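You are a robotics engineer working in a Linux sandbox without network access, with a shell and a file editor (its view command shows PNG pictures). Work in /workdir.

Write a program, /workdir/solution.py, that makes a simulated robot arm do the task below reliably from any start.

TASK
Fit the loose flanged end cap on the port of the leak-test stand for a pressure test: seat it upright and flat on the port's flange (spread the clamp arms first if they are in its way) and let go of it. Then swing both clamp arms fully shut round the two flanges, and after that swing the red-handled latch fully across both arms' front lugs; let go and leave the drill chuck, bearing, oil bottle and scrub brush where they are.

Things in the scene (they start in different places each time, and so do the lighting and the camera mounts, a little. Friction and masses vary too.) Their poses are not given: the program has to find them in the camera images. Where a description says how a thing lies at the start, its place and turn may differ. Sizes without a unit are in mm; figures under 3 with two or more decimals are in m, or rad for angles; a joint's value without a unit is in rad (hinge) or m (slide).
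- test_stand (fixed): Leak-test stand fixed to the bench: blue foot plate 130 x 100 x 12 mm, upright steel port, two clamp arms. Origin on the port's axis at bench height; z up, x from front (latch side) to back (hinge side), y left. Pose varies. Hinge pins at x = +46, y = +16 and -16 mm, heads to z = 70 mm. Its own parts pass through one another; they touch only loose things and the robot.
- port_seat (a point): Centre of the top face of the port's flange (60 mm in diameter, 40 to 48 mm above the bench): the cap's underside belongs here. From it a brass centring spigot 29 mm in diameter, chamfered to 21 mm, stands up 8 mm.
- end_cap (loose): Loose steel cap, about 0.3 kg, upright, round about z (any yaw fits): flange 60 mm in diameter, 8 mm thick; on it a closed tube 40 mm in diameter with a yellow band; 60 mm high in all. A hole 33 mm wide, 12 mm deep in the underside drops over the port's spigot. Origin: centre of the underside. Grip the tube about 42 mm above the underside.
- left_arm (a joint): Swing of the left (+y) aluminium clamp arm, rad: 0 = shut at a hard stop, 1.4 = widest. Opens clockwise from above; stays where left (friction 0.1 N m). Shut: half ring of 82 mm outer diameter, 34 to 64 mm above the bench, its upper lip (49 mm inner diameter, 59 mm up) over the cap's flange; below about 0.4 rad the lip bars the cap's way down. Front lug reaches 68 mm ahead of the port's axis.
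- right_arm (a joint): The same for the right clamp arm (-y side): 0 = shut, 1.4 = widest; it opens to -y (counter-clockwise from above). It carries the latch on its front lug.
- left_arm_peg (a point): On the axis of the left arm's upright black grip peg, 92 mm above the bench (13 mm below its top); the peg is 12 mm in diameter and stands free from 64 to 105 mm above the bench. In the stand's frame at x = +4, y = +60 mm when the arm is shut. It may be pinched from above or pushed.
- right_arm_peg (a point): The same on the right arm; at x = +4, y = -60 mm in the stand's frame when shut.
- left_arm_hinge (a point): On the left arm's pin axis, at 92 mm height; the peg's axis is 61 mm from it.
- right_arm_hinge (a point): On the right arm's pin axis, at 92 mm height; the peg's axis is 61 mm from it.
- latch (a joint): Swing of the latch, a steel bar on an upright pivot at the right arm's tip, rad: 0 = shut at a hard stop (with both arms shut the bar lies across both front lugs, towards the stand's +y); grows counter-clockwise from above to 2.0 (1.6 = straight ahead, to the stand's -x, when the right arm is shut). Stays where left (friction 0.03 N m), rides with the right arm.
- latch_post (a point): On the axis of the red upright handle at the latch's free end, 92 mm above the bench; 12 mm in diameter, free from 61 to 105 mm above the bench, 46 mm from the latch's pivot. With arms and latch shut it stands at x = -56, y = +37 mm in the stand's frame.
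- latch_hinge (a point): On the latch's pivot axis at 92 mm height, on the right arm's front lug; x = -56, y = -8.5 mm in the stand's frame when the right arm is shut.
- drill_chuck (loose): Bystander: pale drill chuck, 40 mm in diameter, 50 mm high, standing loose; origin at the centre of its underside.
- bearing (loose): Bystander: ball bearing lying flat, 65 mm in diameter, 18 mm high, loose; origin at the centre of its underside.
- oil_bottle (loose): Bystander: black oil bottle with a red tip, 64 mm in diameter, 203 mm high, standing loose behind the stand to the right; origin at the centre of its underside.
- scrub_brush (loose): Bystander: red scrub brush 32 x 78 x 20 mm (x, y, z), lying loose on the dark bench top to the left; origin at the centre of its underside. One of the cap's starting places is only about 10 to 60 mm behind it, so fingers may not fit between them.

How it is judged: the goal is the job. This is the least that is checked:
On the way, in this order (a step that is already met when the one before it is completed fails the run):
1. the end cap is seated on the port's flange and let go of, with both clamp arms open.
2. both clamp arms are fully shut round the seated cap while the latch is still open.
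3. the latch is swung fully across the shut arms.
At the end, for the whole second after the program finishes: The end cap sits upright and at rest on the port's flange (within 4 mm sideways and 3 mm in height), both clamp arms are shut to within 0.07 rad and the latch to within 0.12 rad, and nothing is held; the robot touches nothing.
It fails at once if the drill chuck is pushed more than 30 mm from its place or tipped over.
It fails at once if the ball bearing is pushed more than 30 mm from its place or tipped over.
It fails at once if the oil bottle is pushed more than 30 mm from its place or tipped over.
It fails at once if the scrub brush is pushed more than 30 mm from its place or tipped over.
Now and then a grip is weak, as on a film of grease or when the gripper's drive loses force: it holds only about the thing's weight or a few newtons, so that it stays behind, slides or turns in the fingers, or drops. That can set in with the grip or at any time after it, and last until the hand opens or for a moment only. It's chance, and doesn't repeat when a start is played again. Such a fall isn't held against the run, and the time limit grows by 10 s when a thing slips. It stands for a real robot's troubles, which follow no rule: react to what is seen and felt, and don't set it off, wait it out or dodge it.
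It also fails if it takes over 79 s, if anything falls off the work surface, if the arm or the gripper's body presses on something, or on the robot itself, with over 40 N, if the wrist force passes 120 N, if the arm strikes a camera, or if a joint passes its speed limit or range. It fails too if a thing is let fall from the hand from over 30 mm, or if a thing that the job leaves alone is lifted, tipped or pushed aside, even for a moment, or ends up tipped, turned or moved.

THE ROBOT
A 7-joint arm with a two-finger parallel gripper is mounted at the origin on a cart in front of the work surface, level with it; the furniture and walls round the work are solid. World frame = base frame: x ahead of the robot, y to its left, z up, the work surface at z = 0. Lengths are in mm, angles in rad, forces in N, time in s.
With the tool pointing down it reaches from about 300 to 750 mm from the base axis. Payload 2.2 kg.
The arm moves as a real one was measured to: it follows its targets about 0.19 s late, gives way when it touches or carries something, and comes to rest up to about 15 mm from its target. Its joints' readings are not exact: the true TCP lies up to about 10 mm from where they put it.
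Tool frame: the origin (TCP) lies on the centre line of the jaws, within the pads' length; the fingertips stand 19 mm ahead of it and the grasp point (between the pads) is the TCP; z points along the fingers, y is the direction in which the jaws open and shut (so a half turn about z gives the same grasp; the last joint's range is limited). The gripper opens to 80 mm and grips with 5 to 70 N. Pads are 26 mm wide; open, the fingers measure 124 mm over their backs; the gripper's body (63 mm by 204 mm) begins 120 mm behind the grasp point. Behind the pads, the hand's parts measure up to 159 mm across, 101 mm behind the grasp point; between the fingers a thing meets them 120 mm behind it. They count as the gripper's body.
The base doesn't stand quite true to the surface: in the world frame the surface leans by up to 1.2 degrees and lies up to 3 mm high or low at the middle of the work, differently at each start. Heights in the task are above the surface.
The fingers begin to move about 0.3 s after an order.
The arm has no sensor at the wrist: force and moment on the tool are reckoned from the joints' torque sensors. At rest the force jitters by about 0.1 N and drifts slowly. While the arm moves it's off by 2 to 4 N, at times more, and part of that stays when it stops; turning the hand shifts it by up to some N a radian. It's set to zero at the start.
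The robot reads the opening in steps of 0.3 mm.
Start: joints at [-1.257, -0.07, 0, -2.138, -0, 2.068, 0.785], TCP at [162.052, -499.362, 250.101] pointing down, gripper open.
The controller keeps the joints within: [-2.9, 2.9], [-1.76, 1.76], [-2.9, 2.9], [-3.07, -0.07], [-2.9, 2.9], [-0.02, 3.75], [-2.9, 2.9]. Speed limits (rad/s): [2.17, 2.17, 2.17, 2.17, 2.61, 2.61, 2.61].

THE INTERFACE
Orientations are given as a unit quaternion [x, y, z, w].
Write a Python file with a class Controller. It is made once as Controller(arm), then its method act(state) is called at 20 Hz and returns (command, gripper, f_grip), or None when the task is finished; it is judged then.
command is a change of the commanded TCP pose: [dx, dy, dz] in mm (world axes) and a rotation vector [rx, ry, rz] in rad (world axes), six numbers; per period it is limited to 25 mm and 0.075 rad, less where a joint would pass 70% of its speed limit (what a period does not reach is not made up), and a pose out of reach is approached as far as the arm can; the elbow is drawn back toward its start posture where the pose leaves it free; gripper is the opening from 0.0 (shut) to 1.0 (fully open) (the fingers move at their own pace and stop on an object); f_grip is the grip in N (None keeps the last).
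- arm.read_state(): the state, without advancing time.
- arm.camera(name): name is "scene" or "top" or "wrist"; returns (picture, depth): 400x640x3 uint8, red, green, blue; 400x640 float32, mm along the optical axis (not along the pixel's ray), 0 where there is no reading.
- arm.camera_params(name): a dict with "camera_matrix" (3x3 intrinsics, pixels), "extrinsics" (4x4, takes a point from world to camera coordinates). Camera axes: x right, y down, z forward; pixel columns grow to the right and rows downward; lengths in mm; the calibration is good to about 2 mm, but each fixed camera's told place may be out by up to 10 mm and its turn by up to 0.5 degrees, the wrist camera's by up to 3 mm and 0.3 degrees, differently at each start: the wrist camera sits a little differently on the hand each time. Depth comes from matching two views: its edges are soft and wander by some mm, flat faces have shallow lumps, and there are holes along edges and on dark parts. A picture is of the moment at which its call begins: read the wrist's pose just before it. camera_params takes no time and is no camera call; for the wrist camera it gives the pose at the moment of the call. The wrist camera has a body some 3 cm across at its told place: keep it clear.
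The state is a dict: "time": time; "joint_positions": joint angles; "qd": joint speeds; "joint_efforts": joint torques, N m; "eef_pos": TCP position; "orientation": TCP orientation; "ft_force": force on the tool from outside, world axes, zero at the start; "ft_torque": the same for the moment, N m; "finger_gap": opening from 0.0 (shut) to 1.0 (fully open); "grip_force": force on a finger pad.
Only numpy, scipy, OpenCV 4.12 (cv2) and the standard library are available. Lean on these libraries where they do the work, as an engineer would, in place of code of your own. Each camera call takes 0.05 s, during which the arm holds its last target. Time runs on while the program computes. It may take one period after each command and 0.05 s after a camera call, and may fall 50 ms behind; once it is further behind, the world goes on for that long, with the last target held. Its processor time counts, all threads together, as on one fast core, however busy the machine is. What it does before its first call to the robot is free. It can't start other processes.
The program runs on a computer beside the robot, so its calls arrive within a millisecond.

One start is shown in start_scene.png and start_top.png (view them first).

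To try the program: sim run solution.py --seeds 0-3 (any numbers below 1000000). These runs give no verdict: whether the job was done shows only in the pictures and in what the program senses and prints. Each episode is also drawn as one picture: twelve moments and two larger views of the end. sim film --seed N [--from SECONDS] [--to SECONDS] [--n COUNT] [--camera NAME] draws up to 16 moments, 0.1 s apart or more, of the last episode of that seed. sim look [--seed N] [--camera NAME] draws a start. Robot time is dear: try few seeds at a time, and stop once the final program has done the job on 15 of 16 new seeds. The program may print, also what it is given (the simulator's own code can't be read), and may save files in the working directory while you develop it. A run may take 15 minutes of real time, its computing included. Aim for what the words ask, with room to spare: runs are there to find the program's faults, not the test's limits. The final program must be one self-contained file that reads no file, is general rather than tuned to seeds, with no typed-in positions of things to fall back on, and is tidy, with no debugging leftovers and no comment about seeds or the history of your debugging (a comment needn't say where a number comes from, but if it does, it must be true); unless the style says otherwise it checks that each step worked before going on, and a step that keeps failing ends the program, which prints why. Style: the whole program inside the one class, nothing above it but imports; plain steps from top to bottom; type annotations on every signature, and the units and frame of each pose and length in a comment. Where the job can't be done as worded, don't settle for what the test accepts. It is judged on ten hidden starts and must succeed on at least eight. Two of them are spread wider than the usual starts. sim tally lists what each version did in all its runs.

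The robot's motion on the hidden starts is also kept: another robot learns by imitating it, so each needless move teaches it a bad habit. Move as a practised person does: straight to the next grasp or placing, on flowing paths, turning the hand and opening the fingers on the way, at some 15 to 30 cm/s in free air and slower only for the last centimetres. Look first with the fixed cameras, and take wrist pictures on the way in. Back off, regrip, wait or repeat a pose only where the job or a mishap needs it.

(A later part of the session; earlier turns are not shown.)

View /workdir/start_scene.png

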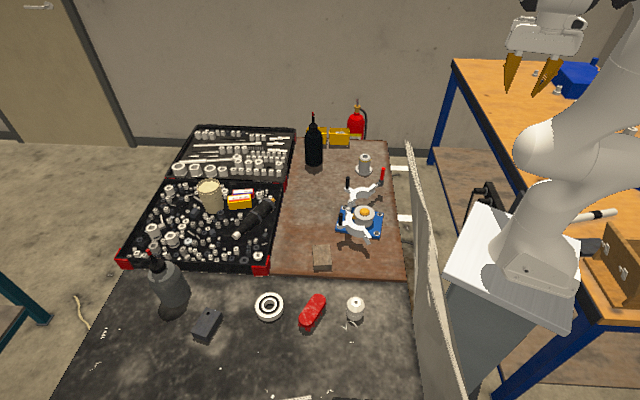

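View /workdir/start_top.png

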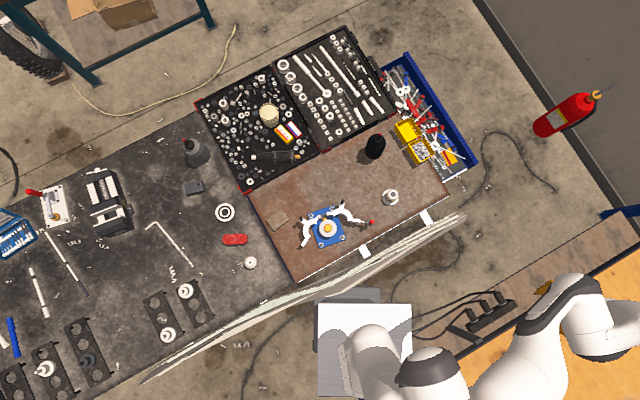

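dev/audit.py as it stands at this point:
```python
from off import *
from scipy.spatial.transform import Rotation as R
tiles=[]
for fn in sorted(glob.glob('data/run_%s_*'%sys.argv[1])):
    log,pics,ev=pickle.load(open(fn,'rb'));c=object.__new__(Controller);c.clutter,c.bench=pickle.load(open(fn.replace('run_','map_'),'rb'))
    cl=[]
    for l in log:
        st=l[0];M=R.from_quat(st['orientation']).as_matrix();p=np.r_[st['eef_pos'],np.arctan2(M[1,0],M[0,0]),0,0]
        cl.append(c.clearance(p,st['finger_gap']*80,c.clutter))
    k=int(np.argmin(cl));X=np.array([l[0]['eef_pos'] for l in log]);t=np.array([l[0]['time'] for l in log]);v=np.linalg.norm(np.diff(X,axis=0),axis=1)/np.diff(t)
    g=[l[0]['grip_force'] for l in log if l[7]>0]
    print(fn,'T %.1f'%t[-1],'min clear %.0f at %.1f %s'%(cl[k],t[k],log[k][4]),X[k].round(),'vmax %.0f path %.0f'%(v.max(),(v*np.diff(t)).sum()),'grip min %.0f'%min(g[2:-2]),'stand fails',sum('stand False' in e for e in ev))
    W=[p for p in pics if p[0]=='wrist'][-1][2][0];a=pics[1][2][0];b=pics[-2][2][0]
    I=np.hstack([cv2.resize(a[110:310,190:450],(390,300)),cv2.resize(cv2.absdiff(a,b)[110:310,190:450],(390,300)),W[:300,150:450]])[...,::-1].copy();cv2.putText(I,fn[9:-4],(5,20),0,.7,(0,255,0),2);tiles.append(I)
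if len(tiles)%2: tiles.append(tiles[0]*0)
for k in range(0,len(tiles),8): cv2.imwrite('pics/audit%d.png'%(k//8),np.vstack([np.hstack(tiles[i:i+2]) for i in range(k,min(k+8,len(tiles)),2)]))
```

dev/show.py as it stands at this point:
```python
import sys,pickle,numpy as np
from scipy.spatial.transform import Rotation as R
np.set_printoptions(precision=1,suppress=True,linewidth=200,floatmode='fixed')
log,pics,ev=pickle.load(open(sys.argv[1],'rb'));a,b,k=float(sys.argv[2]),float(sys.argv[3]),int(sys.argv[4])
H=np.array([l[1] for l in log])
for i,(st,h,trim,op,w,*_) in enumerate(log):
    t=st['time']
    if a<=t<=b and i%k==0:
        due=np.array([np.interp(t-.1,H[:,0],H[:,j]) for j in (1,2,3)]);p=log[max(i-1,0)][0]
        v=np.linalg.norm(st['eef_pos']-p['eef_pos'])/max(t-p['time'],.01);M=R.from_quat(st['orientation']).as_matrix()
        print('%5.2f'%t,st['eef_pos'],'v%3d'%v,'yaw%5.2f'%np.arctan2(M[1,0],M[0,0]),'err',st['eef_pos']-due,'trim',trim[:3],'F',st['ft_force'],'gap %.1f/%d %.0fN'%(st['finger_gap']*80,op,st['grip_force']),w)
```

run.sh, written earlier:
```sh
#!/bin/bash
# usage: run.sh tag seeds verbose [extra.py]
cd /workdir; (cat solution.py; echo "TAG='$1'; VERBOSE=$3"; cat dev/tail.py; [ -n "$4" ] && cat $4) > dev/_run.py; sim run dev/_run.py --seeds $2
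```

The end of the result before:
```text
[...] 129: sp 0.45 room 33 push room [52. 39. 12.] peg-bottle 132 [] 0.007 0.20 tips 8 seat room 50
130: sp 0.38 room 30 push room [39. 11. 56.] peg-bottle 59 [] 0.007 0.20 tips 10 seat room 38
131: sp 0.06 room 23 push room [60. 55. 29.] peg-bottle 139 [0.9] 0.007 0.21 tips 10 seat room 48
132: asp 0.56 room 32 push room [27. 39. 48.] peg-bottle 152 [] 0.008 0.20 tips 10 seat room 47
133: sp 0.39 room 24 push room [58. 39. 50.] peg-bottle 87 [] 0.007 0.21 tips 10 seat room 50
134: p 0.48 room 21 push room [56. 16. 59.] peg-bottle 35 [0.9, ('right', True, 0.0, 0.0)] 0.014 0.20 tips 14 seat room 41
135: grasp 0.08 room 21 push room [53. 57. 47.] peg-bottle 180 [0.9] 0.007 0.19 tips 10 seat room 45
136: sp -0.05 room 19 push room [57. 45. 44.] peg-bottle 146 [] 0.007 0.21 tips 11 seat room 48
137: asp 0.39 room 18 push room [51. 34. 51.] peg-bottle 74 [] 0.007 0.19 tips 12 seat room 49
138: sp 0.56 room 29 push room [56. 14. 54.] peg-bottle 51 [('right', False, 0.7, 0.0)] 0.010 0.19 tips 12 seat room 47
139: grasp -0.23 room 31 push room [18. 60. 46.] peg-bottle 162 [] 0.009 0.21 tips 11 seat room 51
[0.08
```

```bash
cd /workdir; export OPENBLAS_NUM_THREADS=1; dev/run.sh f 128,134,118,138 0;  python3 dev/audit.py f; python3 dev/lat.py f; python3 dev/show.py data/run_f_569_51.pkl 11.8 18 2
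```

View /workdir/pics/audit0.png

```text
seed 128: ran (21.74 s, 0.19 s of it while the program computed)
  peaks (forces smoothed over 0.04 s; joint_speed as a share of its limit): {'wrist_N': 8.32, 'joint_speed': 0.64}
  printed:
    start (569+51j) -0.03 {'left': 0.42, 'right': 0.95, 'latch': 1.65} [536.  176.    5.2] [2.4 1.8 0. ]
    Done: cap seated, arms and latch shut.
    data/run_f_569_51.pkl end {'left': -0.001, 'right': -0.001, 'latch': -0.017}
seed 134: ran (21.47 s, 0.22 s of it while the program computed)
  peaks (forces smoothed over 0.04 s; joint_speed as a share of its limit): {'wrist_N': 8.4, 'joint_speed': 0.53}
  printed:
    start (544-3j) 0.22 {'left': 0.57, 'right': 1.02, 'latch': 1.58} [498.7 180.1  -4.2] [ 1.5 -1.2  0. ]
    Done: cap seated, arms and latch shut.
    data/run_f_544_-3.pkl end {'left': -0.001, 'right': -0.001, 'latch': -0.014}
seed 118: ran (17.82 s, 0.17 s of it while the program computed)
  peaks (forces smoothed over 0.04 s; joint_speed as a share of its limit): {'wrist_N': 9.52, 'joint_speed': 0.5}
  printed:
    start (560+103j) -0.2 {'left': 0.76, 'right': 0.79, 'latch': 1.58} [ 514.9 -136.3   -6.5] [ 0.5 -0.8  0. ]
    Done: cap seated, arms and latch shut.
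    data/run_f_560_103.pkl end {'left': -0.001, 'right': -0.001, 'latch': 0.001}
seed 138: ran (20.06 s, 0.16 s of it while the program computed)
  peaks (forces smoothed over 0.04 s; joint_speed as a share of its limit): {'wrist_N': 9.65, 'joint_speed': 0.53}
  printed:
    start (517+87j) 0.33 {'left': 1.01, 'right': 0.96, 'latch': 1.53} [447.1 456.  -12. ] [ 1.2 -3.4  0. ]
    Done: cap seated, arms and latch shut.
    data/run_f_517_87.pkl end {'left': -0.001, 'right': -0.0, 'latch': -0.009}
seed 118 drawn, picture: /workdir/pics/film_71_118.png
seed 128 drawn, picture: /workdir/pics/film_71_128.png
seed 134 drawn, picture: /workdir/pics/film_71_134.png
seed 138 drawn, picture: /workdir/pics/film_71_138.png
4 run
data/run_f_517_87.pkl T 18.6 min clear 8 at 13.2 swing:315 [629.  30. 130.] vmax 290 path 2524 grip min 45 stand fails 1
data/run_f_544_-3.pkl T 20.0 min clear 13 at 13.8 swing:315 [629. -57.  94.] vmax 345 path 2180 grip min 45 stand fails 1
data/run_f_560_103.pkl T 16.4 min clear 7 at 11.0 swing:315 [623.  -8. 121.] vmax 296 path 1894 grip min 45 stand fails 1
data/run_f_569_51.pkl T 20.3 min clear 22 at 14.0 swing:315 [631. -36.  99.] vmax 286 path 2133 grip min 45 stand fails 0
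f_517_87   ri gap 39 lat -70..-70 | le gap 10 lat -2..+1 | ri gap 8 lat +1..+4 | la gap 10 lat -1..+2
f_544_-3   le gap 8 lat -1..-1 | le gap 30 lat +71..+71 | le gap 10 lat -2..-1 | ri gap -17 lat +2..+5 | la gap 9 lat -2..+1
f_560_103  ri gap 9 lat +175..+175 | le gap 26 lat +68..+68 | le gap 8 lat -4..-1 | ri gap 8 lat +2..+9 | la gap 8 lat -3..+1
f_569_51   le gap 9 lat -0..+0 | le gap 20 lat +71..+71 | le gap 8 lat -3..-1 | ri gap -17 lat +1..+4 | la gap 8 lat -2..+2
11.84 [602.7 111.6 100.2] v  3 yaw 0.35 err [6.3 4.3 0.3] trim [-1.3 -2.8  2.6] F [ 2.7  1.0 -2.8] gap 0.3/0 3N swing:328
11.94 [603.2 111.3 101.6] v 21 yaw 0.35 err [ 3.5  2.8 -0.0] trim [-2.0 -3.3  2.5] F [-0.6 -0.7 -2.9] gap 0.3/32 1N go_to_peg:296
12.04 [604.6 110.5 107.3] v 74 yaw 0.35 err [-0.7 -0.1 -0.9] trim [-2.0 -3.4  2.6] F [-2.5 -1.4 -1.4] gap 0.3/32 0N go_to_peg:296
12.14 [608.4 110.3 118.9] v134 yaw 0.35 err [-1.5 -1.8 -1.5] trim [-1.8 -3.1  2.9] F [-3.6  0.1 -1.8] gap 0.3/32 0N go_to_peg:299
12.24 [611.0 108.1 132.2] v133 yaw 0.34 err [-1.2 -1.4 -0.9] trim [-1.6 -2.9  3.0] F [-1.2 -0.2  0.6] gap 2.5/32 0N go_to_peg:299
12.34 [611.4  98.6 140.9] v136 yaw 0.32 err [-2.6 -0.5  0.5] trim [-1.0 -2.8  2.9] F [-1.5  0.2 -0.7] gap 11.1/32 0N go_to_peg:302
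12.49 [612.9  70.9 143.4] v201 yaw 0.28 err [-4.4  0.3  0.3] trim [-0.4 -2.8  2.8] F [-2.8 -1.4  0.1] gap 25.9/32 0N go_to_peg:299
12.59 [614.1  49.7 142.7] v220 yaw 0.24 err [-5.5  0.3 -1.2] trim [ 0.4 -2.9  2.9] F [-1.6 -0.3 -0.6] gap 31.1/32 0N go_to_peg:299
12.69 [616.6  27.0 143.7] v229 yaw 0.20 err [-5.3 -1.2 -0.8] trim [ 1.2 -2.8  3.1] F [-3.4 -1.1 -1.7] gap 32.0/32 0N go_to_peg:299
12.79 [620.8   5.4 146.9] v217 yaw 0.17 err [-3.5 -1.5  1.6] trim [ 1.9 -2.5  2.7] F [-3.3 -1.5  0.6] gap 32.0/32 0N go_to_peg:302
12.94 [625.7 -20.7 148.2] v148 yaw 0.12 err [-1.8  0.8  3.2] trim [ 2.2 -2.5  2.1] F [-2.1 -1.7 -0.0] gap 32.0/32 0N close_fingers:332
13.04 [628.3 -31.0 143.7] v112 yaw 0.10 err [-0.8  1.6  2.4] trim [ 2.4 -2.7  1.7] F [-3.0 -0.8  0.9] gap 32.0/32 0N close_fingers:332
13.14 [630.5 -36.9 135.3] v104 yaw 0.10 err [ 0.2 -0.2  0.7] trim [ 2.4 -2.8  1.6] F [-2.4 -0.9  1.2] gap 32.0/32 0N close_fingers:332
13.24 [630.9 -38.5 125.7] v 95 yaw 0.10 err [-0.0 -0.9 -1.0] trim [ 2.4 -2.6  1.6] F [-1.8 -1.2  1.1] gap 32.0/32 0N close_fingers:332
13.34 [630.5 -38.5 117.4] v 78 yaw 0.10 err [-0.7 -0.7 -1.6] trim [ 2.4 -2.5  1.9] F [-3.2  0.2 -0.4] gap 32.0/32 0N close_fingers:332
13.44 [630.6 -38.7 110.6] v 64 yaw 0.10 err [-0.6 -0.9 -0.8] trim [ 2.5 -2.4  2.0] F [-2.7  1.0 -0.5] gap 32.0/0 0N close_fingers:334
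13.54 [631.2 -38.9 104.8] v 55 yaw 0.10 err [ 0.0 -1.1 -0.1] trim [ 2.5 -2.2  2.1] F [-2.6 -0.7 -0.1] gap 32.0/0 0N close_fingers:334
13.64 [631.7 -39.1 100.7] v 34 yaw 0.10 err [ 0.5 -1.3 -0.4] trim [ 2.5 -2.1  2.1] F [-1.0 -1.6 -0.0] gap 32.0/0 0N close_fingers:334
13.74 [631.6 -39.1  99.4] v  6 yaw 0.10 err [ 0.5 -1.3 -0.5] trim [ 2.4 -1.9  2.2] F [-1.4 -2.5 -1.2] gap 32.0/0 0N close_fingers:334
13.84 [631.6 -39.0  99.4] v  0 yaw 0.10 err [ 0.5 -1.2 -0.4] trim [ 2.3 -1.7  2.2] F [-1.7 -2.1 -0.6] gap 25.9/0 0N close_fingers:334
13.94 [631.6 -38.7  99.4] v  3 yaw 0.10 err [ 0.5 -1.0 -0.4] trim [ 2.3 -1.5  2.3] F [-2.0  0.7 -0.4] gap 16.3/0 2N close_fingers:334
14.04 [631.4 -35.8  99.3] v 17 yaw 0.11 err [ 0.3  2.0 -0.6] trim [ 2.2 -1.7  2.4] F [-1.4  0.4 -1.0] gap 8.6/0 45N swing:315
14.14 [631.4 -35.9  99.3] v  1 yaw 0.11 err [ 0.3  1.9 -0.6] trim [ 2.2 -2.0  2.5] F [-2.0  0.2 -1.0] gap 8.6/0 45N swing:315
14.24 [631.0 -35.9  99.2] v  6 yaw 0.08 err [ 1.0  2.0 -0.6] trim [ 2.1 -2.3  2.6] F [-1.1  0.4  0.6] gap 8.6/0 45N swing:315
14.34 [628.0 -36.2  99.2] v 39 yaw 0.02 err [ 1.4  1.6 -0.6] trim [ 1.9 -2.6  2.6] F [-1.8 -1.3  1.3] gap 8.6/0 45N swing:315
14.44 [622.0 -36.5  99.3] v 65 yaw-0.08 err [ 1.3  1.1 -0.5] trim [ 1.7 -2.8  2.7] F [-1.9  0.7  0.2] gap 8.6/0 45N swing:315
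14.54 [614.8 -36.0  99.3] v 72 yaw-0.19 err [ 1.2  0.6 -0.5] trim [ 1.5 -2.9  2.8] F [-1.7  0.2  0.4] gap 8.6/0 45N swing:315
14.64 [607.6 -34.6  99.3] v 73 yaw-0.31 err [ 1.0  0.1 -0.4] trim [ 1.3 -2.9  2.9] F [-1.9 -0.9 -1.8] gap 8.6/0 45N swing:315
14.74 [600.7 -32.4  99.3] v 73 yaw-0.43 err [ 0.8 -0.2 -0.3] trim [ 1.2 -2.9  2.9] F [-2.2 -1.0  0.1] gap 8.6/0 45N swing:315
14.84 [594.0 -29.4  99.4] v 73 yaw-0.55 err [ 0.5 -0.6 -0.2] trim [ 1.1 -2.8  2.9] F [-0.9 -0.9 -0.6] gap 8.6/0 45N swing:315
14.94 [587.8 -25.6  99.4] v 71 yaw-0.67 err [ 0.2 -0.9 -0.1] trim [ 1.1 -2.7  3.0] F [-1.7 -1.4  0.8] gap 8.6/0 45N swing:315
15.04 [582.6 -21.6  99.4] v 62 yaw-0.77 err [ 0.0 -1.2 -0.0] trim [ 1.1 -2.5  3.0] F [-0.6 -0.7  0.8] gap 8.6/0 45N swing:315
15.14 [579.1 -18.2  99.4] v 42 yaw-0.83 err [ 0.2 -1.6  0.0] trim [ 1.0 -2.3  3.0] F [ 0.8 -0.2 -0.1] gap 8.6/0 45N swing:317
15.24 [577.4 -16.4  99.4] v 19 yaw-0.86 err [ 1.1 -2.6  0.0] trim [ 0.9 -2.0  2.9] F [ 1.1 -3.8 -0.9] gap 8.6/0 45N swing:317
15.34 [577.3 -16.4  99.4] v  0 yaw-0.86 err [ 2.9 -4.8  0.0] trim [ 0.7 -1.9  3.0] F [ 1.7 -2.5 -0.4] gap 8.6/28 45N let_go:340
15.44 [577.3 -16.3  99.4] v  0 yaw-0.86 err [ 4.0 -6.0  0.0] trim [ 0.1 -1.0  3.0] F [ 3.5 -2.4 -1.0] gap 8.6/28 45N let_go:340
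15.54 [577.3 -16.4  99.5] v  1 yaw-0.86 err [ 4.0 -5.9  0.1] trim [-0.5 -0.1  2.9] F [ 3.0 -2.6 -2.1] gap 8.6/28 45N let_go:340
15.64 [577.3 -16.3  99.5] v  2 yaw-0.86 err [ 2.8 -4.6  0.1] trim [-1.0  0.6  2.9] F [ 1.4 -1.3 -0.6] gap 10.8/28 2N swing:328
15.74 [575.1 -14.3  99.8] v 34 yaw-0.85 err [-0.9 -0.8  0.5] trim [-1.0  0.9  2.9] F [-1.3  0.0 -1.0] gap 19.4/28 0N swing:328
15.84 [575.1 -13.1 100.8] v 16 yaw-0.85 err [-2.5  2.2  1.0] trim [-0.6  0.7  2.7] F [-1.5  1.3 -1.7] gap 26.5/28 0N go_to_peg:296
15.94 [578.1 -15.8 104.4] v 68 yaw-0.85 err [-1.4  1.8  1.0] trim [-0.4  0.4  2.6] F [-1.7  0.5 -0.8] gap 27.7/28 0N go_to_peg:296
16.04 [581.9 -20.3 112.1] v105 yaw-0.85 err [-0.1  0.0 -1.1] trim [-0.3  0.3  2.6] F [-1.4  0.6 -1.7] gap 28.0/0 0N go_to_peg:299
16.14 [582.4 -23.3 124.3] v131 yaw-0.84 err [-1.1 -1.0 -2.5] trim [-0.2  0.4  3.0] F [-0.8  0.5 -0.8] gap 28.0/0 0N go_to_peg:299
16.24 [578.9 -22.4 136.1] v118 yaw-0.80 err [-3.2  0.1 -0.9] trim [0.2 0.5 3.2] F [ 0.4  0.1 -0.7] gap 28.0/0 0N go_to_peg:299
16.34 [573.6 -19.9 142.1] v 73 yaw-0.72 err [-4.0  1.4  1.0] trim [0.8 0.3 3.1] F [-0.3  0.7 -0.1] gap 25.9/0 0N go_to_peg:299
16.44 [569.3 -18.7 142.5] v 37 yaw-0.61 err [-1.9  0.5  0.7] trim [1.2 0.2 3.0] F [-0.8  1.5  0.7] gap 17.3/0 0N go_to_peg:299
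16.54 [564.0 -18.6 140.9] v 62 yaw-0.49 err [-0.4 -1.5 -1.1] trim [1.3 0.3 3.1] F [-0.3 -0.6 -0.2] gap 7.4/0 0N go_to_peg:299
16.64 [556.2 -16.8 140.2] v 83 yaw-0.37 err [-1.3 -1.8 -2.0] trim [1.4 0.6 3.4] F [-1.7 -0.8 -1.5] gap 0.9/0 0N go_to_peg:299
16.74 [549.2 -13.2 141.6] v 78 yaw-0.24 err [-1.6 -0.4 -0.8] trim [1.7 0.7 3.5] F [-1.5 -0.5  0.4] gap 0.3/0 0N go_to_peg:299
16.84 [543.6  -9.9 143.3] v 63 yaw-0.12 err [-0.4  0.7  0.8] trim [1.8 0.7 3.5] F [-2.3  0.4 -1.2] gap 0.3/0 0N go_to_peg:299
16.94 [537.3  -8.2 143.3] v 68 yaw-0.00 err [0.1 0.3 0.6] trim [1.8 0.6 3.4] F [-2.2 -1.4 -0.9] gap 0.3/0 0N go_to_peg:299
17.04 [529.8  -6.6 142.5] v 78 yaw 0.12 err [-0.6 -0.2 -0.4] trim [1.8 0.6 3.4] F [-3.4 -1.3 -0.3] gap 0.3/0 0N go_to_peg:299
17.14 [522.8  -4.0 142.5] v 73 yaw 0.24 err [-0.8  0.3 -0.6] trim [1.9 0.6 3.5] F [-2.8 -0.0  0.2] gap 0.3/0 0N go_to_peg:299
17.24 [516.7  -0.9 143.4] v 67 yaw 0.36 err [-0.1  1.2  0.1] trim [1.9 0.3 3.4] F [-2.0 -1.8 -0.7] gap 0.3/0 0N go_to_peg:302
17.39 [507.2   2.0 144.0] v 64 yaw 0.52 err [0.7 0.9 0.5] trim [1.9 0.2 3.4] F [-2.2 -3.0  0.0] gap 0.3/0 0N go_to_peg:299
17.49 [499.7   3.8 143.9] v 81 yaw 0.63 err [0.4 0.7 0.0] trim [1.8 0.1 3.3] F [-2.0 -3.3 -0.6] gap 0.3/0 0N go_to_peg:299
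17.59 [491.4   6.2 144.2] v 86 yaw 0.76 err [-0.3  1.2 -0.2] trim [ 1.8 -0.1  3.4] F [-2.0 -2.0  0.5] gap 0.3/0 0N go_to_peg:299
17.69 [483.9   8.5 145.2] v 76 yaw 0.90 err [-0.4  1.6  0.3] trim [ 1.9 -0.5  3.3] F [-3.9 -3.8  0.5] gap 0.3/0 0N go_to_peg:302
17.84 [474.4  11.7 145.8] v 60 yaw 1.08 err [0.2 1.7 1.1] trim [ 1.9 -0.7  3.1] F [-2.3 -2.8  1.5] gap 0.3/0 0N swing:315
17.94 [469.3  13.6 143.4] v 64 yaw 1.16 err [0.1 1.7 1.1] trim [ 1.9 -1.0  3.0] F [-3.9 -2.5 -0.3] gap 0.3/0 0N swing:315
```

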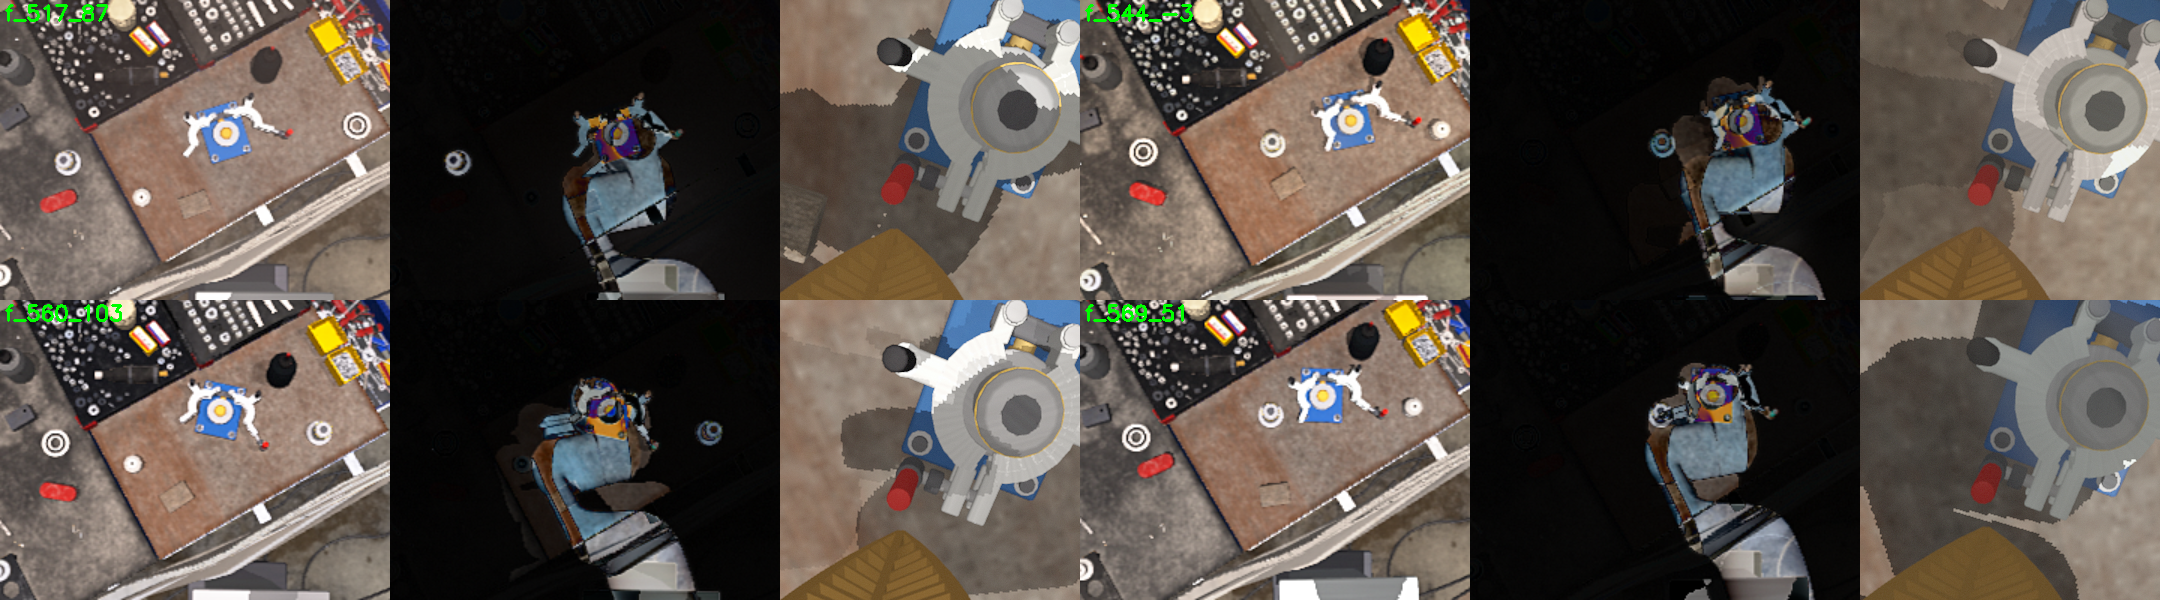

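```bash
cd /workdir && cat -n solution.py | sed -n 1,420p
```

```bash
cd /workdir && cat -n solution.py | sed -n 421,900p
```

```bash
cd /workdir && cat dev/run.sh dev/tail.py dev/ed.py dev/audit.py; ls dev data | head -120; sim tally
```

```text
     1	from collections import deque
     2	from itertools import product
     3	from types import SimpleNamespace
     4	from typing import Any, Callable, Generator, Optional
     5	
     6	import cv2
     7	import numpy as np
     8	from scipy import ndimage
     9	from scipy.optimize import least_squares
    10	from scipy.spatial import ConvexHull, cKDTree
    11	from scipy.spatial.transform import Rotation
    12	
    13	
    14	class Controller:
    15	    """Seats the end cap, then pushes both clamp arms and the latch shut with the side of the shut fingers.
    16	
    17	    Units: mm, rad, N, s. Points are in the world frame unless a comment names another frame.
    18	    A "spot" is a point in plan view, written as the complex number x + iy (mm).
    19	    A "height" is measured above the bench (mm), a "z" in the world frame (mm).
    20	    A "pose" is [x, y, z, yaw, lean_x, lean_y]: the TCP (world, mm), the heading of the tool's x axis
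    21	    with the fingers down (world, rad), and a horizontal rotation vector that leans the hand (world, rad).
    22	    The steps are generators: each yield lets one control period pass.
    23	    """
    24	
    25	    Step = Generator[None, None, Any]
    26	
    27	    # The stand: spots in the stand's frame (mm), for the left arm, shut; the right arm is its mirror image.
    28	    HINGE, PEG = 46 + 16j, 4 + 60j
    29	    LATCH_HINGE, LATCH_POST = -56 - 8.5j, -56 + 37j
    30	    PLATE_CENTRE = 10 + 0j
    31	    SEAT_HEIGHT, ARM_HEIGHT, PEG_HEIGHT, PEG_RADIUS = 48.0, 64.0, 105.0, 6.0  # mm
    32	    IN_THE_WAY, BARRING = 0.6, 0.5  # rad: an arm is spread below the first, and no cap is lowered below the second
    33	    ARM_SHUT, LATCH_SHUT = 0.04, 0.08  # rad: the most that still counts as shut
    34	
    35	    # The cap: mm, from the centre of its underside.
    36	    CAP_HEIGHT, GRIP_HEIGHT, TUBE_RADIUS, FLANGE_RADIUS, FLANGE_THICKNESS = 60.0, 42.0, 20.0, 30.0, 8.0
    37	    CAP_WEIGHT = 3.0  # N
    38	    UP = np.array([0.0, 0.0, 1.0])
    39	
    40	    BOTTLE_PROFILE = ((32, 105), (26, 125), (14, 155), (5, 203))  # of the oil bottle: (radius, height), mm
    41	
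    42	    # The hand: mm, tool frame.
    43	    FINGERTIP, FINGER_SIDE = 19.0, 11.8  # z of the tips, x of the fingers' flat sides
    44	    FULL_GAP, CAP_GAP, PEG_GAP = 80.0, 64.0, 32.0  # openings: widest, round the cap's tube, round a peg
    45	    PUSH_HEIGHT, HOP_HEIGHT, LOOK_HEIGHT = 97.0, 143.0, 200.0  # of the TCP: at a peg, over the pegs, searching
    46	    GRIP_FORCE = 45.0  # N
    47	    MAX_LEAN = 0.7  # rad from the vertical, for picking up and righting a fallen cap
    48	
    49	    # The arm: modified Denavit-Hartenberg rows [a (m), d (m), alpha (rad)], and its response to targets as fitted
    50	    # to recorded motion. Each list holds seven joint terms, then a linear and an angular term at the wrist (SI).
    51	    LINKS = ((0, 0.333, 0), (0, 0, -np.pi / 2), (0, 0.316, np.pi / 2), (0.0825, 0, np.pi / 2),
    52	             (-0.0825, 0.384, -np.pi / 2), (0, 0, np.pi / 2), (0.088, 0, np.pi / 2))
    53	    STIFFNESS = (31, 35, 51, 12.4, 13, 21, 8.4, 366, 5.6)
    54	    DAMPING = (6.2, 8.9, 3.6, 2.7, 1.0, 1.5, 1.0, 41, 1.0)
    55	    INERTIA = (0.22, 0.71, 0.09, 0.0, 0.08, 0.05, 0.06, 4.5, 0.0)
    56	    FRICTION = (0.8, 0.8, 0.57, 1.0, 0.42, 0.67, 0.29)  # N m
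    57	
    58	    PERIOD, LAG = 0.05, 0.1  # s: control period, time by which the TCP trails a well-led target
    59	    FAST, BRISK, SLOW, CREEP = 260.0, 160.0, 80.0, 35.0  # mm/s
    60	    TURN_RATE = 1.2  # rad/s
    61	    TRIES = 4
    62	
    63	    def __init__(self, arm: Any) -> None:
    64	        cv2.setNumThreads(1)
    65	        self.arm = arm
    66	        self.state = arm.read_state()
    67	        self.opening = self.FULL_GAP  # mm, as ordered
    68	
    69	        # Motion: planned poses, one per period, pass through a smoothing window on their way to the arm.
    70	        self.sent_position = np.array(self.state["eef_pos"], float)  # commanded TCP, world, mm
    71	        self.sent_rotation = Rotation.from_quat(self.state["orientation"])  # commanded tool axes, world
    72	        heading = self.sent_rotation.apply([1, 0, 0])
    73	        pose = np.r_[self.sent_position, np.arctan2(heading[1], heading[0]), 0, 0]
    74	        self.plan: list[np.ndarray] = []
    75	        self.window = deque([pose] * 11, maxlen=11)
    76	        self.history = deque([np.r_[self.state["time"], pose]], maxlen=12)  # rows of [time, smoothed pose]
    77	        self.trim = np.zeros(6)  # summed tracking error, added to the target: world, mm and rad
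    78	        self.load = 0.0  # weight in the hand, N
    79	        self.error = np.zeros(6)  # latest tracking error: world, mm and rad
    80	        self.speed = 0.0  # of the TCP, mm/s
    81	
    82	        # What has been seen.
    83	        self.camera_error = np.zeros(3)  # of wrist camera points, tool frame, mm
    84	        self.bench = np.zeros(3)  # z = bench . [x, y, 1], world, mm
    85	        self.clutter = np.zeros((0, 3))  # rows of [x, y, height] of all but stand and cap, world, mm
    86	        self.port, self.stand_yaw = 0j, 0.0  # the stand's origin (spot, world) and heading (world, rad)
    87	        self.angles = {"left": 0.0, "right": 0.0, "latch": 0.0}  # rad
    88	        self.cap = np.zeros(3)  # centre of the cap's underside, world, mm
    89	        self.cap_axis = self.UP  # world
    90	        self.cap_home = 0j  # where the cap first stood, a free spot of bench: world
    91	        self.held = np.zeros(3)  # centre of the held cap's underside, tool frame, mm
    92	        self.held_axis = np.array([0.0, 0.0, -1.0])  # tool frame
    93	        self.pinch, self.skew, self.rise = False, 0.0, 0.0  # how the fingers meet the next peg, see choose_stance
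    94	        self.job = self.do_job()
    95	
    96	    def act(self, state: dict) -> Optional[tuple[np.ndarray, float, float]]:
    97	        moved = np.linalg.norm(state["eef_pos"] - self.state["eef_pos"])
    98	        self.state, self.speed = state, moved / max(state["time"] - self.state["time"], self.PERIOD)
    99	        try:
   100	            next(self.job)
   101	        except StopIteration:
   102	            return None
   103	        except RuntimeError as reason:
   104	            print(f"Giving up: {reason}")
   105	            return None
   106	        return self.servo(), self.opening / self.FULL_GAP, self.GRIP_FORCE
   107	
   108	    # ------------------------------------------------------------------ the job
   109	
   110	    def do_job(self) -> Step:
   111	        self.survey()
   112	        yield from self.fit_cap()
   113	        yield from self.shut_arms()
   114	        yield from self.shut_latch()
   115	        print("Done: cap seated, arms and latch shut.")
   116	
   117	    def fit_cap(self) -> Step:
   118	        for _ in range(self.TRIES + 1):
   119	            yield from self.spread_arms()
   120	            if (yield from self.pick_cap()) and (yield from self.carry_cap()) and (yield from self.seat_cap()):
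   121	                return
   122	            if self.holding():
   123	                yield from self.set_cap_down()
   124	            if (yield from self.find_cap_again()):
   125	                return
   126	        raise RuntimeError("the cap could not be seated")
   127	
   128	    def spread_arms(self) -> Step:
   129	        for side in ("left", "right"):
   130	            if self.angles[side] >= self.IN_THE_WAY:
   131	                continue
   132	            for _ in range(self.TRIES):
   133	                angle = self.choose_spread(side)
   134	                yield from self.go_to_peg(side, angle)
   135	                yield from self.swing(side, angle)
   136	                yield from self.until(lambda: self.time_to_go() < 0.27)
   137	                self.look_at_stand(self.view("wrist"))
   138	                if self.angles[side] > self.BARRING + 0.03:
   139	                    break
   140	            else:
   141	                raise RuntimeError(f"the {side} arm would not open")
   142	
   143	    def pick_cap(self) -> Step:
   144	        """Goes to the cap, correcting by wrist pictures on the way in, and grips its tube."""
   145	        grasp = self.choose_grasp()
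   146	        back = np.r_[self.rotation(grasp).apply([0, 0, -1]), 0, 0, 0]  # along the fingers towards the wrist, world
   147	        above = np.clip(self.distance_to(grasp) / 2, 65, 110)  # mm
   148	        self.opening = self.CAP_GAP
   149	        self.travel(grasp + above * back, margin=25)
   150	        self.add(grasp + 30 * back, self.BRISK * 0.8)
   151	        self.add(grasp, self.SLOW)
   152	        seen = False
   153	        for time_left in (1.4, 1.05, 0.7):  # s before arriving
   154	            yield from self.until(lambda: self.time_to_go() <= time_left)
   155	            found = self.measure_cap(self.view("wrist"), self.cap, self.cap_axis)
   156	            if found is not None:
   157	                if self.spots(self.cap) == self.cap_home:
   158	                    self.shift_map(self.spots(found.base - self.cap))
   159	                seen, self.cap, self.cap_axis = True, found.base, found.axis
   160	                self.shift(self.grip_point() - self.goal()[:3])
   161	            yield
   162	        if not seen:
   163	            print("The cap is not where it was expected.")
   164	            self.plan.clear()
   165	            return False
   166	        yield from self.close_fingers(2 * self.TUBE_RADIUS)
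   167	        to_tool = Rotation.from_quat(self.state["orientation"]).inv()
   168	        self.held, self.held_axis = to_tool.apply([self.cap - self.state["eef_pos"], self.cap_axis])
   169	        self.load = self.CAP_WEIGHT
   170	        return self.holding()
   171	
   172	    def carry_cap(self) -> Step:
   173	        """Lifts the cap and brings it over the spigot, watching both the port and the cap in the fingers."""
   174	        picked = self.goal()
   175	        self.add(picked + [0, 0, 55, 0, 0, 0], self.BRISK)
   176	        if not self.held_well():
   177	            return False
   178	        self.travel(self.seat_pose() + [0, 0, 38, 0, 0, 0], margin=15, carrying=True)
   179	        self.add(self.seat_pose() + [0, 0, 14, 0, 0, 0], self.SLOW * 0.75)
   180	        yield from self.until(lambda: self.state["eef_pos"][2] > picked[2] + 22 or not self.holding())
   181	        for time_left in (np.inf, 1.25, 0.95, 0.65):  # s before arriving
   182	            yield from self.until(lambda: self.time_to_go() <= time_left or not self.holding())
   183	            if self.holding():
   184	                self.look_while_carrying()
   185	            if not self.holding() or not self.held_well():
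   186	                print("The cap has slipped.")
   187	                self.plan.clear()
   188	                return False
   189	            yield
   190	        if min(self.angles["left"], self.angles["right"]) < self.BARRING:
   191	            print("A clamp arm is in the cap's way.")
   192	            self.plan.clear()
   193	            return False
   194	        return True
   195	
   196	    def seat_cap(self) -> Step:
   197	        """Lowers the cap over the spigot until it rests, lets go, and checks it while rising."""
   198	        for _ in range(self.TRIES):
   199	            yield from self.until(lambda: not self.plan or not self.holding())
   200	            seat = self.seat_pose()
   201	            self.add(seat - [0, 0, 3, 0, 0, 0], self.CREEP * 1.3)
   202	            yield from self.until(lambda: self.state["eef_pos"][2] < seat[2] + 2.5 or not self.holding(), 1.2)
   203	            if not self.holding():
   204	                print("The cap has slipped.")
   205	                self.plan.clear()
   206	                return False
   207	            if self.state["eef_pos"][2] < seat[2] + 3.5:
   208	                yield from self.let_go(self.CAP_GAP - 4)
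   209	                self.add(self.at_height(self.goal(), self.HOP_HEIGHT), self.BRISK)
   210	                yield from self.until(lambda: len(self.plan) < 2)
   211	                view = self.view("wrist")
   212	                self.look_at_stand(view)
   213	                return self.cap_is_seated(view)
   214	            print("The cap did not go down over the spigot.")
   215	            self.add(seat + [0, 0, 22, 0, 0, 0], self.SLOW)
   216	            yield from self.until(self.arrived)
   217	            self.look_while_carrying()
   218	        return False
   219	
   220	    def set_cap_down(self) -> Step:
   221	        """Stands a badly held cap on the bench, leaning the hand to right it, so that it can be gripped afresh."""
   222	        pose = self.goal()
   223	        pose[4:] = 0
   224	        axis = self.rotation(pose).apply(self.held_axis)
   225	        pose[:2], pose[4:] = self.xy(self.cap_home), -self.lean_towards(axis, self.cap_home, way=-1)
   226	        base, axis = self.rotation(pose).apply([self.held, self.held_axis])
   227	        pose = self.at_height(pose, self.FLANGE_RADIUS * np.hypot(axis[0], axis[1]))
   228	        pose[:3] -= base
   229	        self.travel(pose + [0, 0, 25, 0, 0, 0], margin=20, carrying=True)
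   230	        self.add(pose - [0, 0, 2, 0, 0, 0], self.SLOW * 0.75)
   231	        yield from self.until(lambda: self.arrived() or not self.holding())
   232	        self.plan.clear()
   233	        yield from self.let_go(self.CAP_GAP - 4)
   234	        self.cap, self.cap_axis = self.at_height(np.r_[self.xy(self.cap_home), 0], 0.0), self.UP
   235	        self.add(self.goal() + np.r_[self.rotation(pose).apply([0, 0, -60]), 0, 0, 0], self.BRISK * 0.8)
   236	
   237	    def find_cap_again(self) -> Step:
   238	        """Rises and looks for the cap after a mishap; tells whether it has landed on its seat."""
   239	        self.opening, self.load = self.CAP_GAP, 0.0
   240	        lookout = np.r_[self.at_height(self.goal(), self.LOOK_HEIGHT)[:4], 0, 0]
   241	        aside = self.at_height(lookout, self.LOOK_HEIGHT + 60)
   242	        aside[:2] *= 380 / np.linalg.norm(aside[:2])  # drawn in, the hand both looks further back and hides less
   243	        for pose in (lookout, aside):
   244	            self.add(pose, self.BRISK * 1.3)
   245	            yield from self.until(lambda: self.time_to_go() < 0.2 and not self.plan)
   246	            for camera in ("wrist", "scene", "top"):
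   247	                view = self.view(camera)
   248	                if camera == "wrist":
   249	                    self.look_at_stand(view)
   250	                    if self.cap_is_seated(view):
   251	                        return True
   252	                found = self.search_for_cap(view)
   253	                if found is not None:
   254	                    self.cap, self.cap_axis = found.base, found.axis
   255	                    return False
   256	                yield
   257	        raise RuntimeError("the cap is nowhere to be seen")
   258	
   259	    def shut_arms(self) -> Step:
   260	        """Pushes the arms shut; the pictures on the way to the latch check them."""
   261	        for _ in range(self.TRIES):
   262	            for side in ("left", "right"):
   263	                if self.angles[side] > self.ARM_SHUT:
   264	                    yield from self.go_to_peg(side, 0.0)
   265	                    yield from self.swing(side, 0.0)
   266	            yield from self.go_to_peg("latch", 0.0)
   267	            if max(self.angles["left"], self.angles["right"]) <= self.ARM_SHUT:
   268	                return
   269	            print("A clamp arm is not yet shut.")
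   270	            self.plan.clear()
   271	        raise RuntimeError("the clamp arms would not shut")
   272	
   273	    def shut_latch(self) -> Step:
   274	        """Pushes the latch across and checks the whole job while rising from it."""
   275	        for _ in range(self.TRIES):
   276	            yield from self.swing("latch", 0.0)
   277	            yield from self.until(self.arrived)
   278	            view = self.view("wrist")
   279	            self.look_at_stand(view)
   280	            if self.angles["latch"] <= self.LATCH_SHUT:
   281	                if not self.cap_is_seated(view) or max(self.angles["left"], self.angles["right"]) > self.ARM_SHUT:
   282	                    raise RuntimeError("the latch is shut, but the cap or an arm is out of place")
   283	                return
   284	            print("The latch is not yet shut.")
   285	            yield from self.go_to_peg("latch", 0.0)
   286	        raise RuntimeError("the latch would not shut")
   287	
   288	    def go_to_peg(self, lever: str, angle: float) -> Step:
   289	        """Starts the fingers down at a lever's peg, ready to swing it to the angle (rad)."""
   290	        self.choose_stance(lever, angle)
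   291	        start = self.swing_path(lever, angle)[0]
   292	        gap = self.PEG_GAP if self.pinch else 0.0
   293	        self.opening = max(self.opening, gap)
   294	        self.travel(self.at_height(start, self.HOP_HEIGHT), margin=8)
   295	        self.add(start, self.SLOW)
   296	        yield from self.until(lambda: self.state["eef_pos"][2] > self.bench_z(start) + self.PUSH_HEIGHT + 8)
   297	        self.opening = gap  # not before the fingers are rising clear of the cap
   298	        for time_left in (1.35, 0.95):  # s before arriving
   299	            yield from self.until(lambda: self.time_to_go() <= time_left)
   300	            self.look_at_stand(self.view("wrist"))
   301	            self.shift((self.swing_path(lever, angle)[0] - self.goal())[:3])
   302	            yield
   303	
   304	    def swing(self, lever: str, angle: float) -> Step:
   305	        """Swings a lever round to the angle (rad), onto its stop if that is 0, and lifts the fingers away."""
   306	        path = self.swing_path(lever, angle)
   307	        ahead = np.r_[np.cos(path[-1, 3]), np.sin(path[-1, 3]), 0, 0, 0, 0]  # square to the fingers' sides, world
   308	        ahead *= np.sign(ahead @ (path[-1] - path[-3]))
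   309	        if self.pinch:
   310	            yield from self.close_fingers(2 * self.PEG_RADIUS)
   311	        self.add(path, self.SLOW * 1.3)
   312	        self.angles[lever] = angle
   313	        if angle == 0:
   314	            self.add(path[-1] + 10 * ahead, self.CREEP)
   315	            yield from self.until(lambda: not self.plan)
   316	            trim = self.trim
   317	            yield from self.until(lambda: self.speed < 6 or self.arrived())
   318	            self.trim = trim  # what built up against the stop is no error of the arm's
   319	            if (self.goal()[:3] - self.state["eef_pos"]) @ ahead[:3] < 3:
   320	                print(f"No stop was felt behind the {lever} peg.")
   321	                self.angles[lever] = 0.15  # counts as not shut until a picture shows otherwise
   322	        if self.pinch:
   323	            self.add(path[-1] + 3 * ahead, self.CREEP)
   324	            yield from self.until(lambda: angle == 0 or self.time_to_go() < 0.3)
   325	            yield from self.let_go(self.PEG_GAP - 4)
   326	        self.add(path[-1] - 4 * ahead + [0, 0, 3, 0, 0, 0], self.SLOW * 1.5)
   327	        self.add(self.at_height(path[-1] - 8 * ahead, self.HOP_HEIGHT - 8), self.BRISK)
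   328	        yield from self.until(lambda: len(self.plan) < 2)
   329	
   330	    def close_fingers(self, width: float) -> Step:
   331	        """Grips a thing of that width (mm) as the hand comes to the end of its plan."""
   332	        yield from self.until(lambda: self.distance_to(self.goal()) < 12, 1.0)
   333	        self.opening = 0.0
   334	        yield from self.until(lambda: self.state["grip_force"] > 2 and self.gap() < width + 2 or self.gap() < width - 8, 1.5)
   335	
   336	    def let_go(self, gap: float) -> Step:
   337	        """Opens the fingers to a gap (mm) and waits until they have begun to part."""
   338	        parted = min(self.gap() + 1.5, gap - 1)
   339	        self.opening = gap
   340	        yield from self.until(lambda: self.state["grip_force"] < 5 and self.gap() > parted, 1.0)
   341	        self.load = 0.0
   342	
   343	    # ------------------------------------------------------------------ choosing poses and paths
   344	
   345	    def grip_point(self) -> np.ndarray:
   346	        """Where the TCP belongs on the cap's tube, with the fingertips off the bench: world, mm."""
   347	        point = self.cap + self.GRIP_HEIGHT * self.cap_axis
   348	        return np.r_[point[:2], max(point[2], self.bench_z(point) + self.FINGERTIP + 9)]
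   349	
   350	    def lean_towards(self, axis: np.ndarray, spot: complex, way: float = 1.0) -> np.ndarray:
   351	        """The lean (world, rad) that tips the vertical towards an axis, as far as a hand at the spot can follow.
   352	
   353	        With way = -1 the hand is to lean by the opposite turn, which matters for the arm's reach."""
   354	        heading = np.exp(1j * np.arctan2(axis[1], axis[0]))
   355	        leans = np.linspace(0, min(np.arccos(min(axis[2], 1.0)), self.MAX_LEAN), 8)
   356	        within_reach = abs(spot + way * heading * 293 * np.sin(leans)) < max(740, abs(spot) + 20)  # wrist, mm
   357	        return self.xy(1j * heading * leans[within_reach].max())
   358	
   359	    def choose_grasp(self) -> np.ndarray:
   360	        """The grasp pose that keeps the hand clear of the cap's neighbours with the least turning."""
   361	        point = self.grip_point()
   362	        radial = np.arctan2(point[1], point[0])
   363	        easy = (radial + self.stand_yaw) / 2
   364	        yaws, lean = easy + np.linspace(-1.6, 1.6, 17), np.zeros(2)
   365	        if self.cap_axis[2] < np.cos(0.1):
   366	            lean = self.lean_towards(self.cap_axis, self.spots(point))
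   367	        if self.cap_axis[2] < np.cos(self.MAX_LEAN / 2):  # a fallen cap is taken squarely across its tube
   368	            along = np.arctan2(self.cap_axis[1], self.cap_axis[0])
   369	            yaws = [along + np.pi * np.round((radial - along) / np.pi)]
   370	        things = np.vstack([self.clutter, self.stand_points()])
   371	        return max((np.r_[point, yaw, lean] for yaw in yaws),
   372	                   key=lambda pose: min(self.clearance(pose, self.CAP_GAP, things), 18) - 5 * abs(pose[3] - easy))
   373	
   374	    def seat_pose(self) -> np.ndarray:
   375	        """The pose at which the held cap rests on the port."""
   376	        pose = self.at_height(np.r_[self.xy(self.port), 0, self.stand_yaw, 0, 0], self.SEAT_HEIGHT)
   377	        pose[:3] -= self.rotation(pose).apply(self.held)
   378	        return pose
   379	
   380	    def choose_spread(self, side: str) -> float:
   381	        """How far (rad) to open an arm: well clear of the cap's way, but short of whatever stands beside it."""
   382	        tube = self.spots(self.cap) + self.TUBE_RADIUS * np.exp(2j * np.pi * np.arange(16) / 16)
   383	        things = (np.r_[tube, self.spots(self.clutter[self.clutter[:, 2] > 28])] - self.port) * np.exp(-1j * self.stand_yaw)
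   384	        things = things[abs(things) < 200]
   385	        return next((a for a in (0.9, 0.8) if self.off_arm(things, side, a).min(initial=99) > 25), 0.72)
   386	
   387	    def choose_stance(self, lever: str, angle: float) -> None:
   388	        """Takes the plainest way of swinging a lever to the angle (rad) that leaves the hand room.
   389	
   390	        That is a push with the shut fingers, if need be begun with a skew about the peg (rad) or a rise (mm);
   391	        where the fingers do not fit behind the peg, they pinch it."""
   392	        rooms = {}
   393	        stances = product((False, True), (0.0, 6.0), (0.0, -0.35, 0.35, -0.7, 0.7))
   394	        for stance in stances:
   395	            self.pinch, self.rise, self.skew = stance
   396	            gap = self.PEG_GAP if self.pinch else 0.0
   397	            rooms[stance] = min(self.clearance(pose, gap, self.clutter) for pose in self.swing_path(lever, angle)[::5])
   398	            if rooms[stance] > 8:
   399	                return
   400	        self.pinch, self.rise, self.skew = max(rooms, key=rooms.get)
   401	
   402	    def swing_path(self, lever: str, angle: float) -> np.ndarray:
   403	        """Poses that take a lever to the angle (rad), with the fingers' flat sides facing along the peg's way."""
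   404	        angles = np.linspace(self.angles[lever], angle, 16)
   405	        pegs = np.array([self.peg(lever, a) for a in angles])
   406	        tangents = np.unwrap(np.angle([self.peg(lever, a + (0.01 if angle > 0 else -0.01)) for a in angles] - pegs))
   407	        saved = 0.0 if self.pinch else np.clip((tangents[-1] - tangents[0]) / 2, -0.38, 0.38)  # turning, at either end
   408	        faces = np.linspace(tangents[0] + np.clip(saved + self.skew, -0.5, 0.5), tangents[-1] - saved, 16)
   409	        yaws = faces + np.pi * np.round((np.angle(self.port) - tangents.mean()) / np.pi)
   410	        backs = 0.0 if self.pinch else self.PEG_RADIUS + self.FINGER_SIDE + np.r_[9, np.zeros(15)]  # mm behind the peg
   411	        spots = pegs - backs * np.exp(1j * faces)
   412	        path = np.c_[spots.real, spots.imag, self.PUSH_HEIGHT + np.linspace(self.rise, 0, 16), yaws, np.zeros((16, 2))]
   413	        path[:, 2] += self.bench_z(path)
   414	        return path
   415	
   416	    def travel(self, goal: np.ndarray, margin: float, carrying: bool = False) -> None:
   417	        """Plans the direct way to a pose, arched over whatever comes within the margin (mm) of the hand."""
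   418	        start = self.goal()
   419	        share = np.linspace(0, 1, 25)
   420	        path = start + share[:, None] * (goal - start)
```

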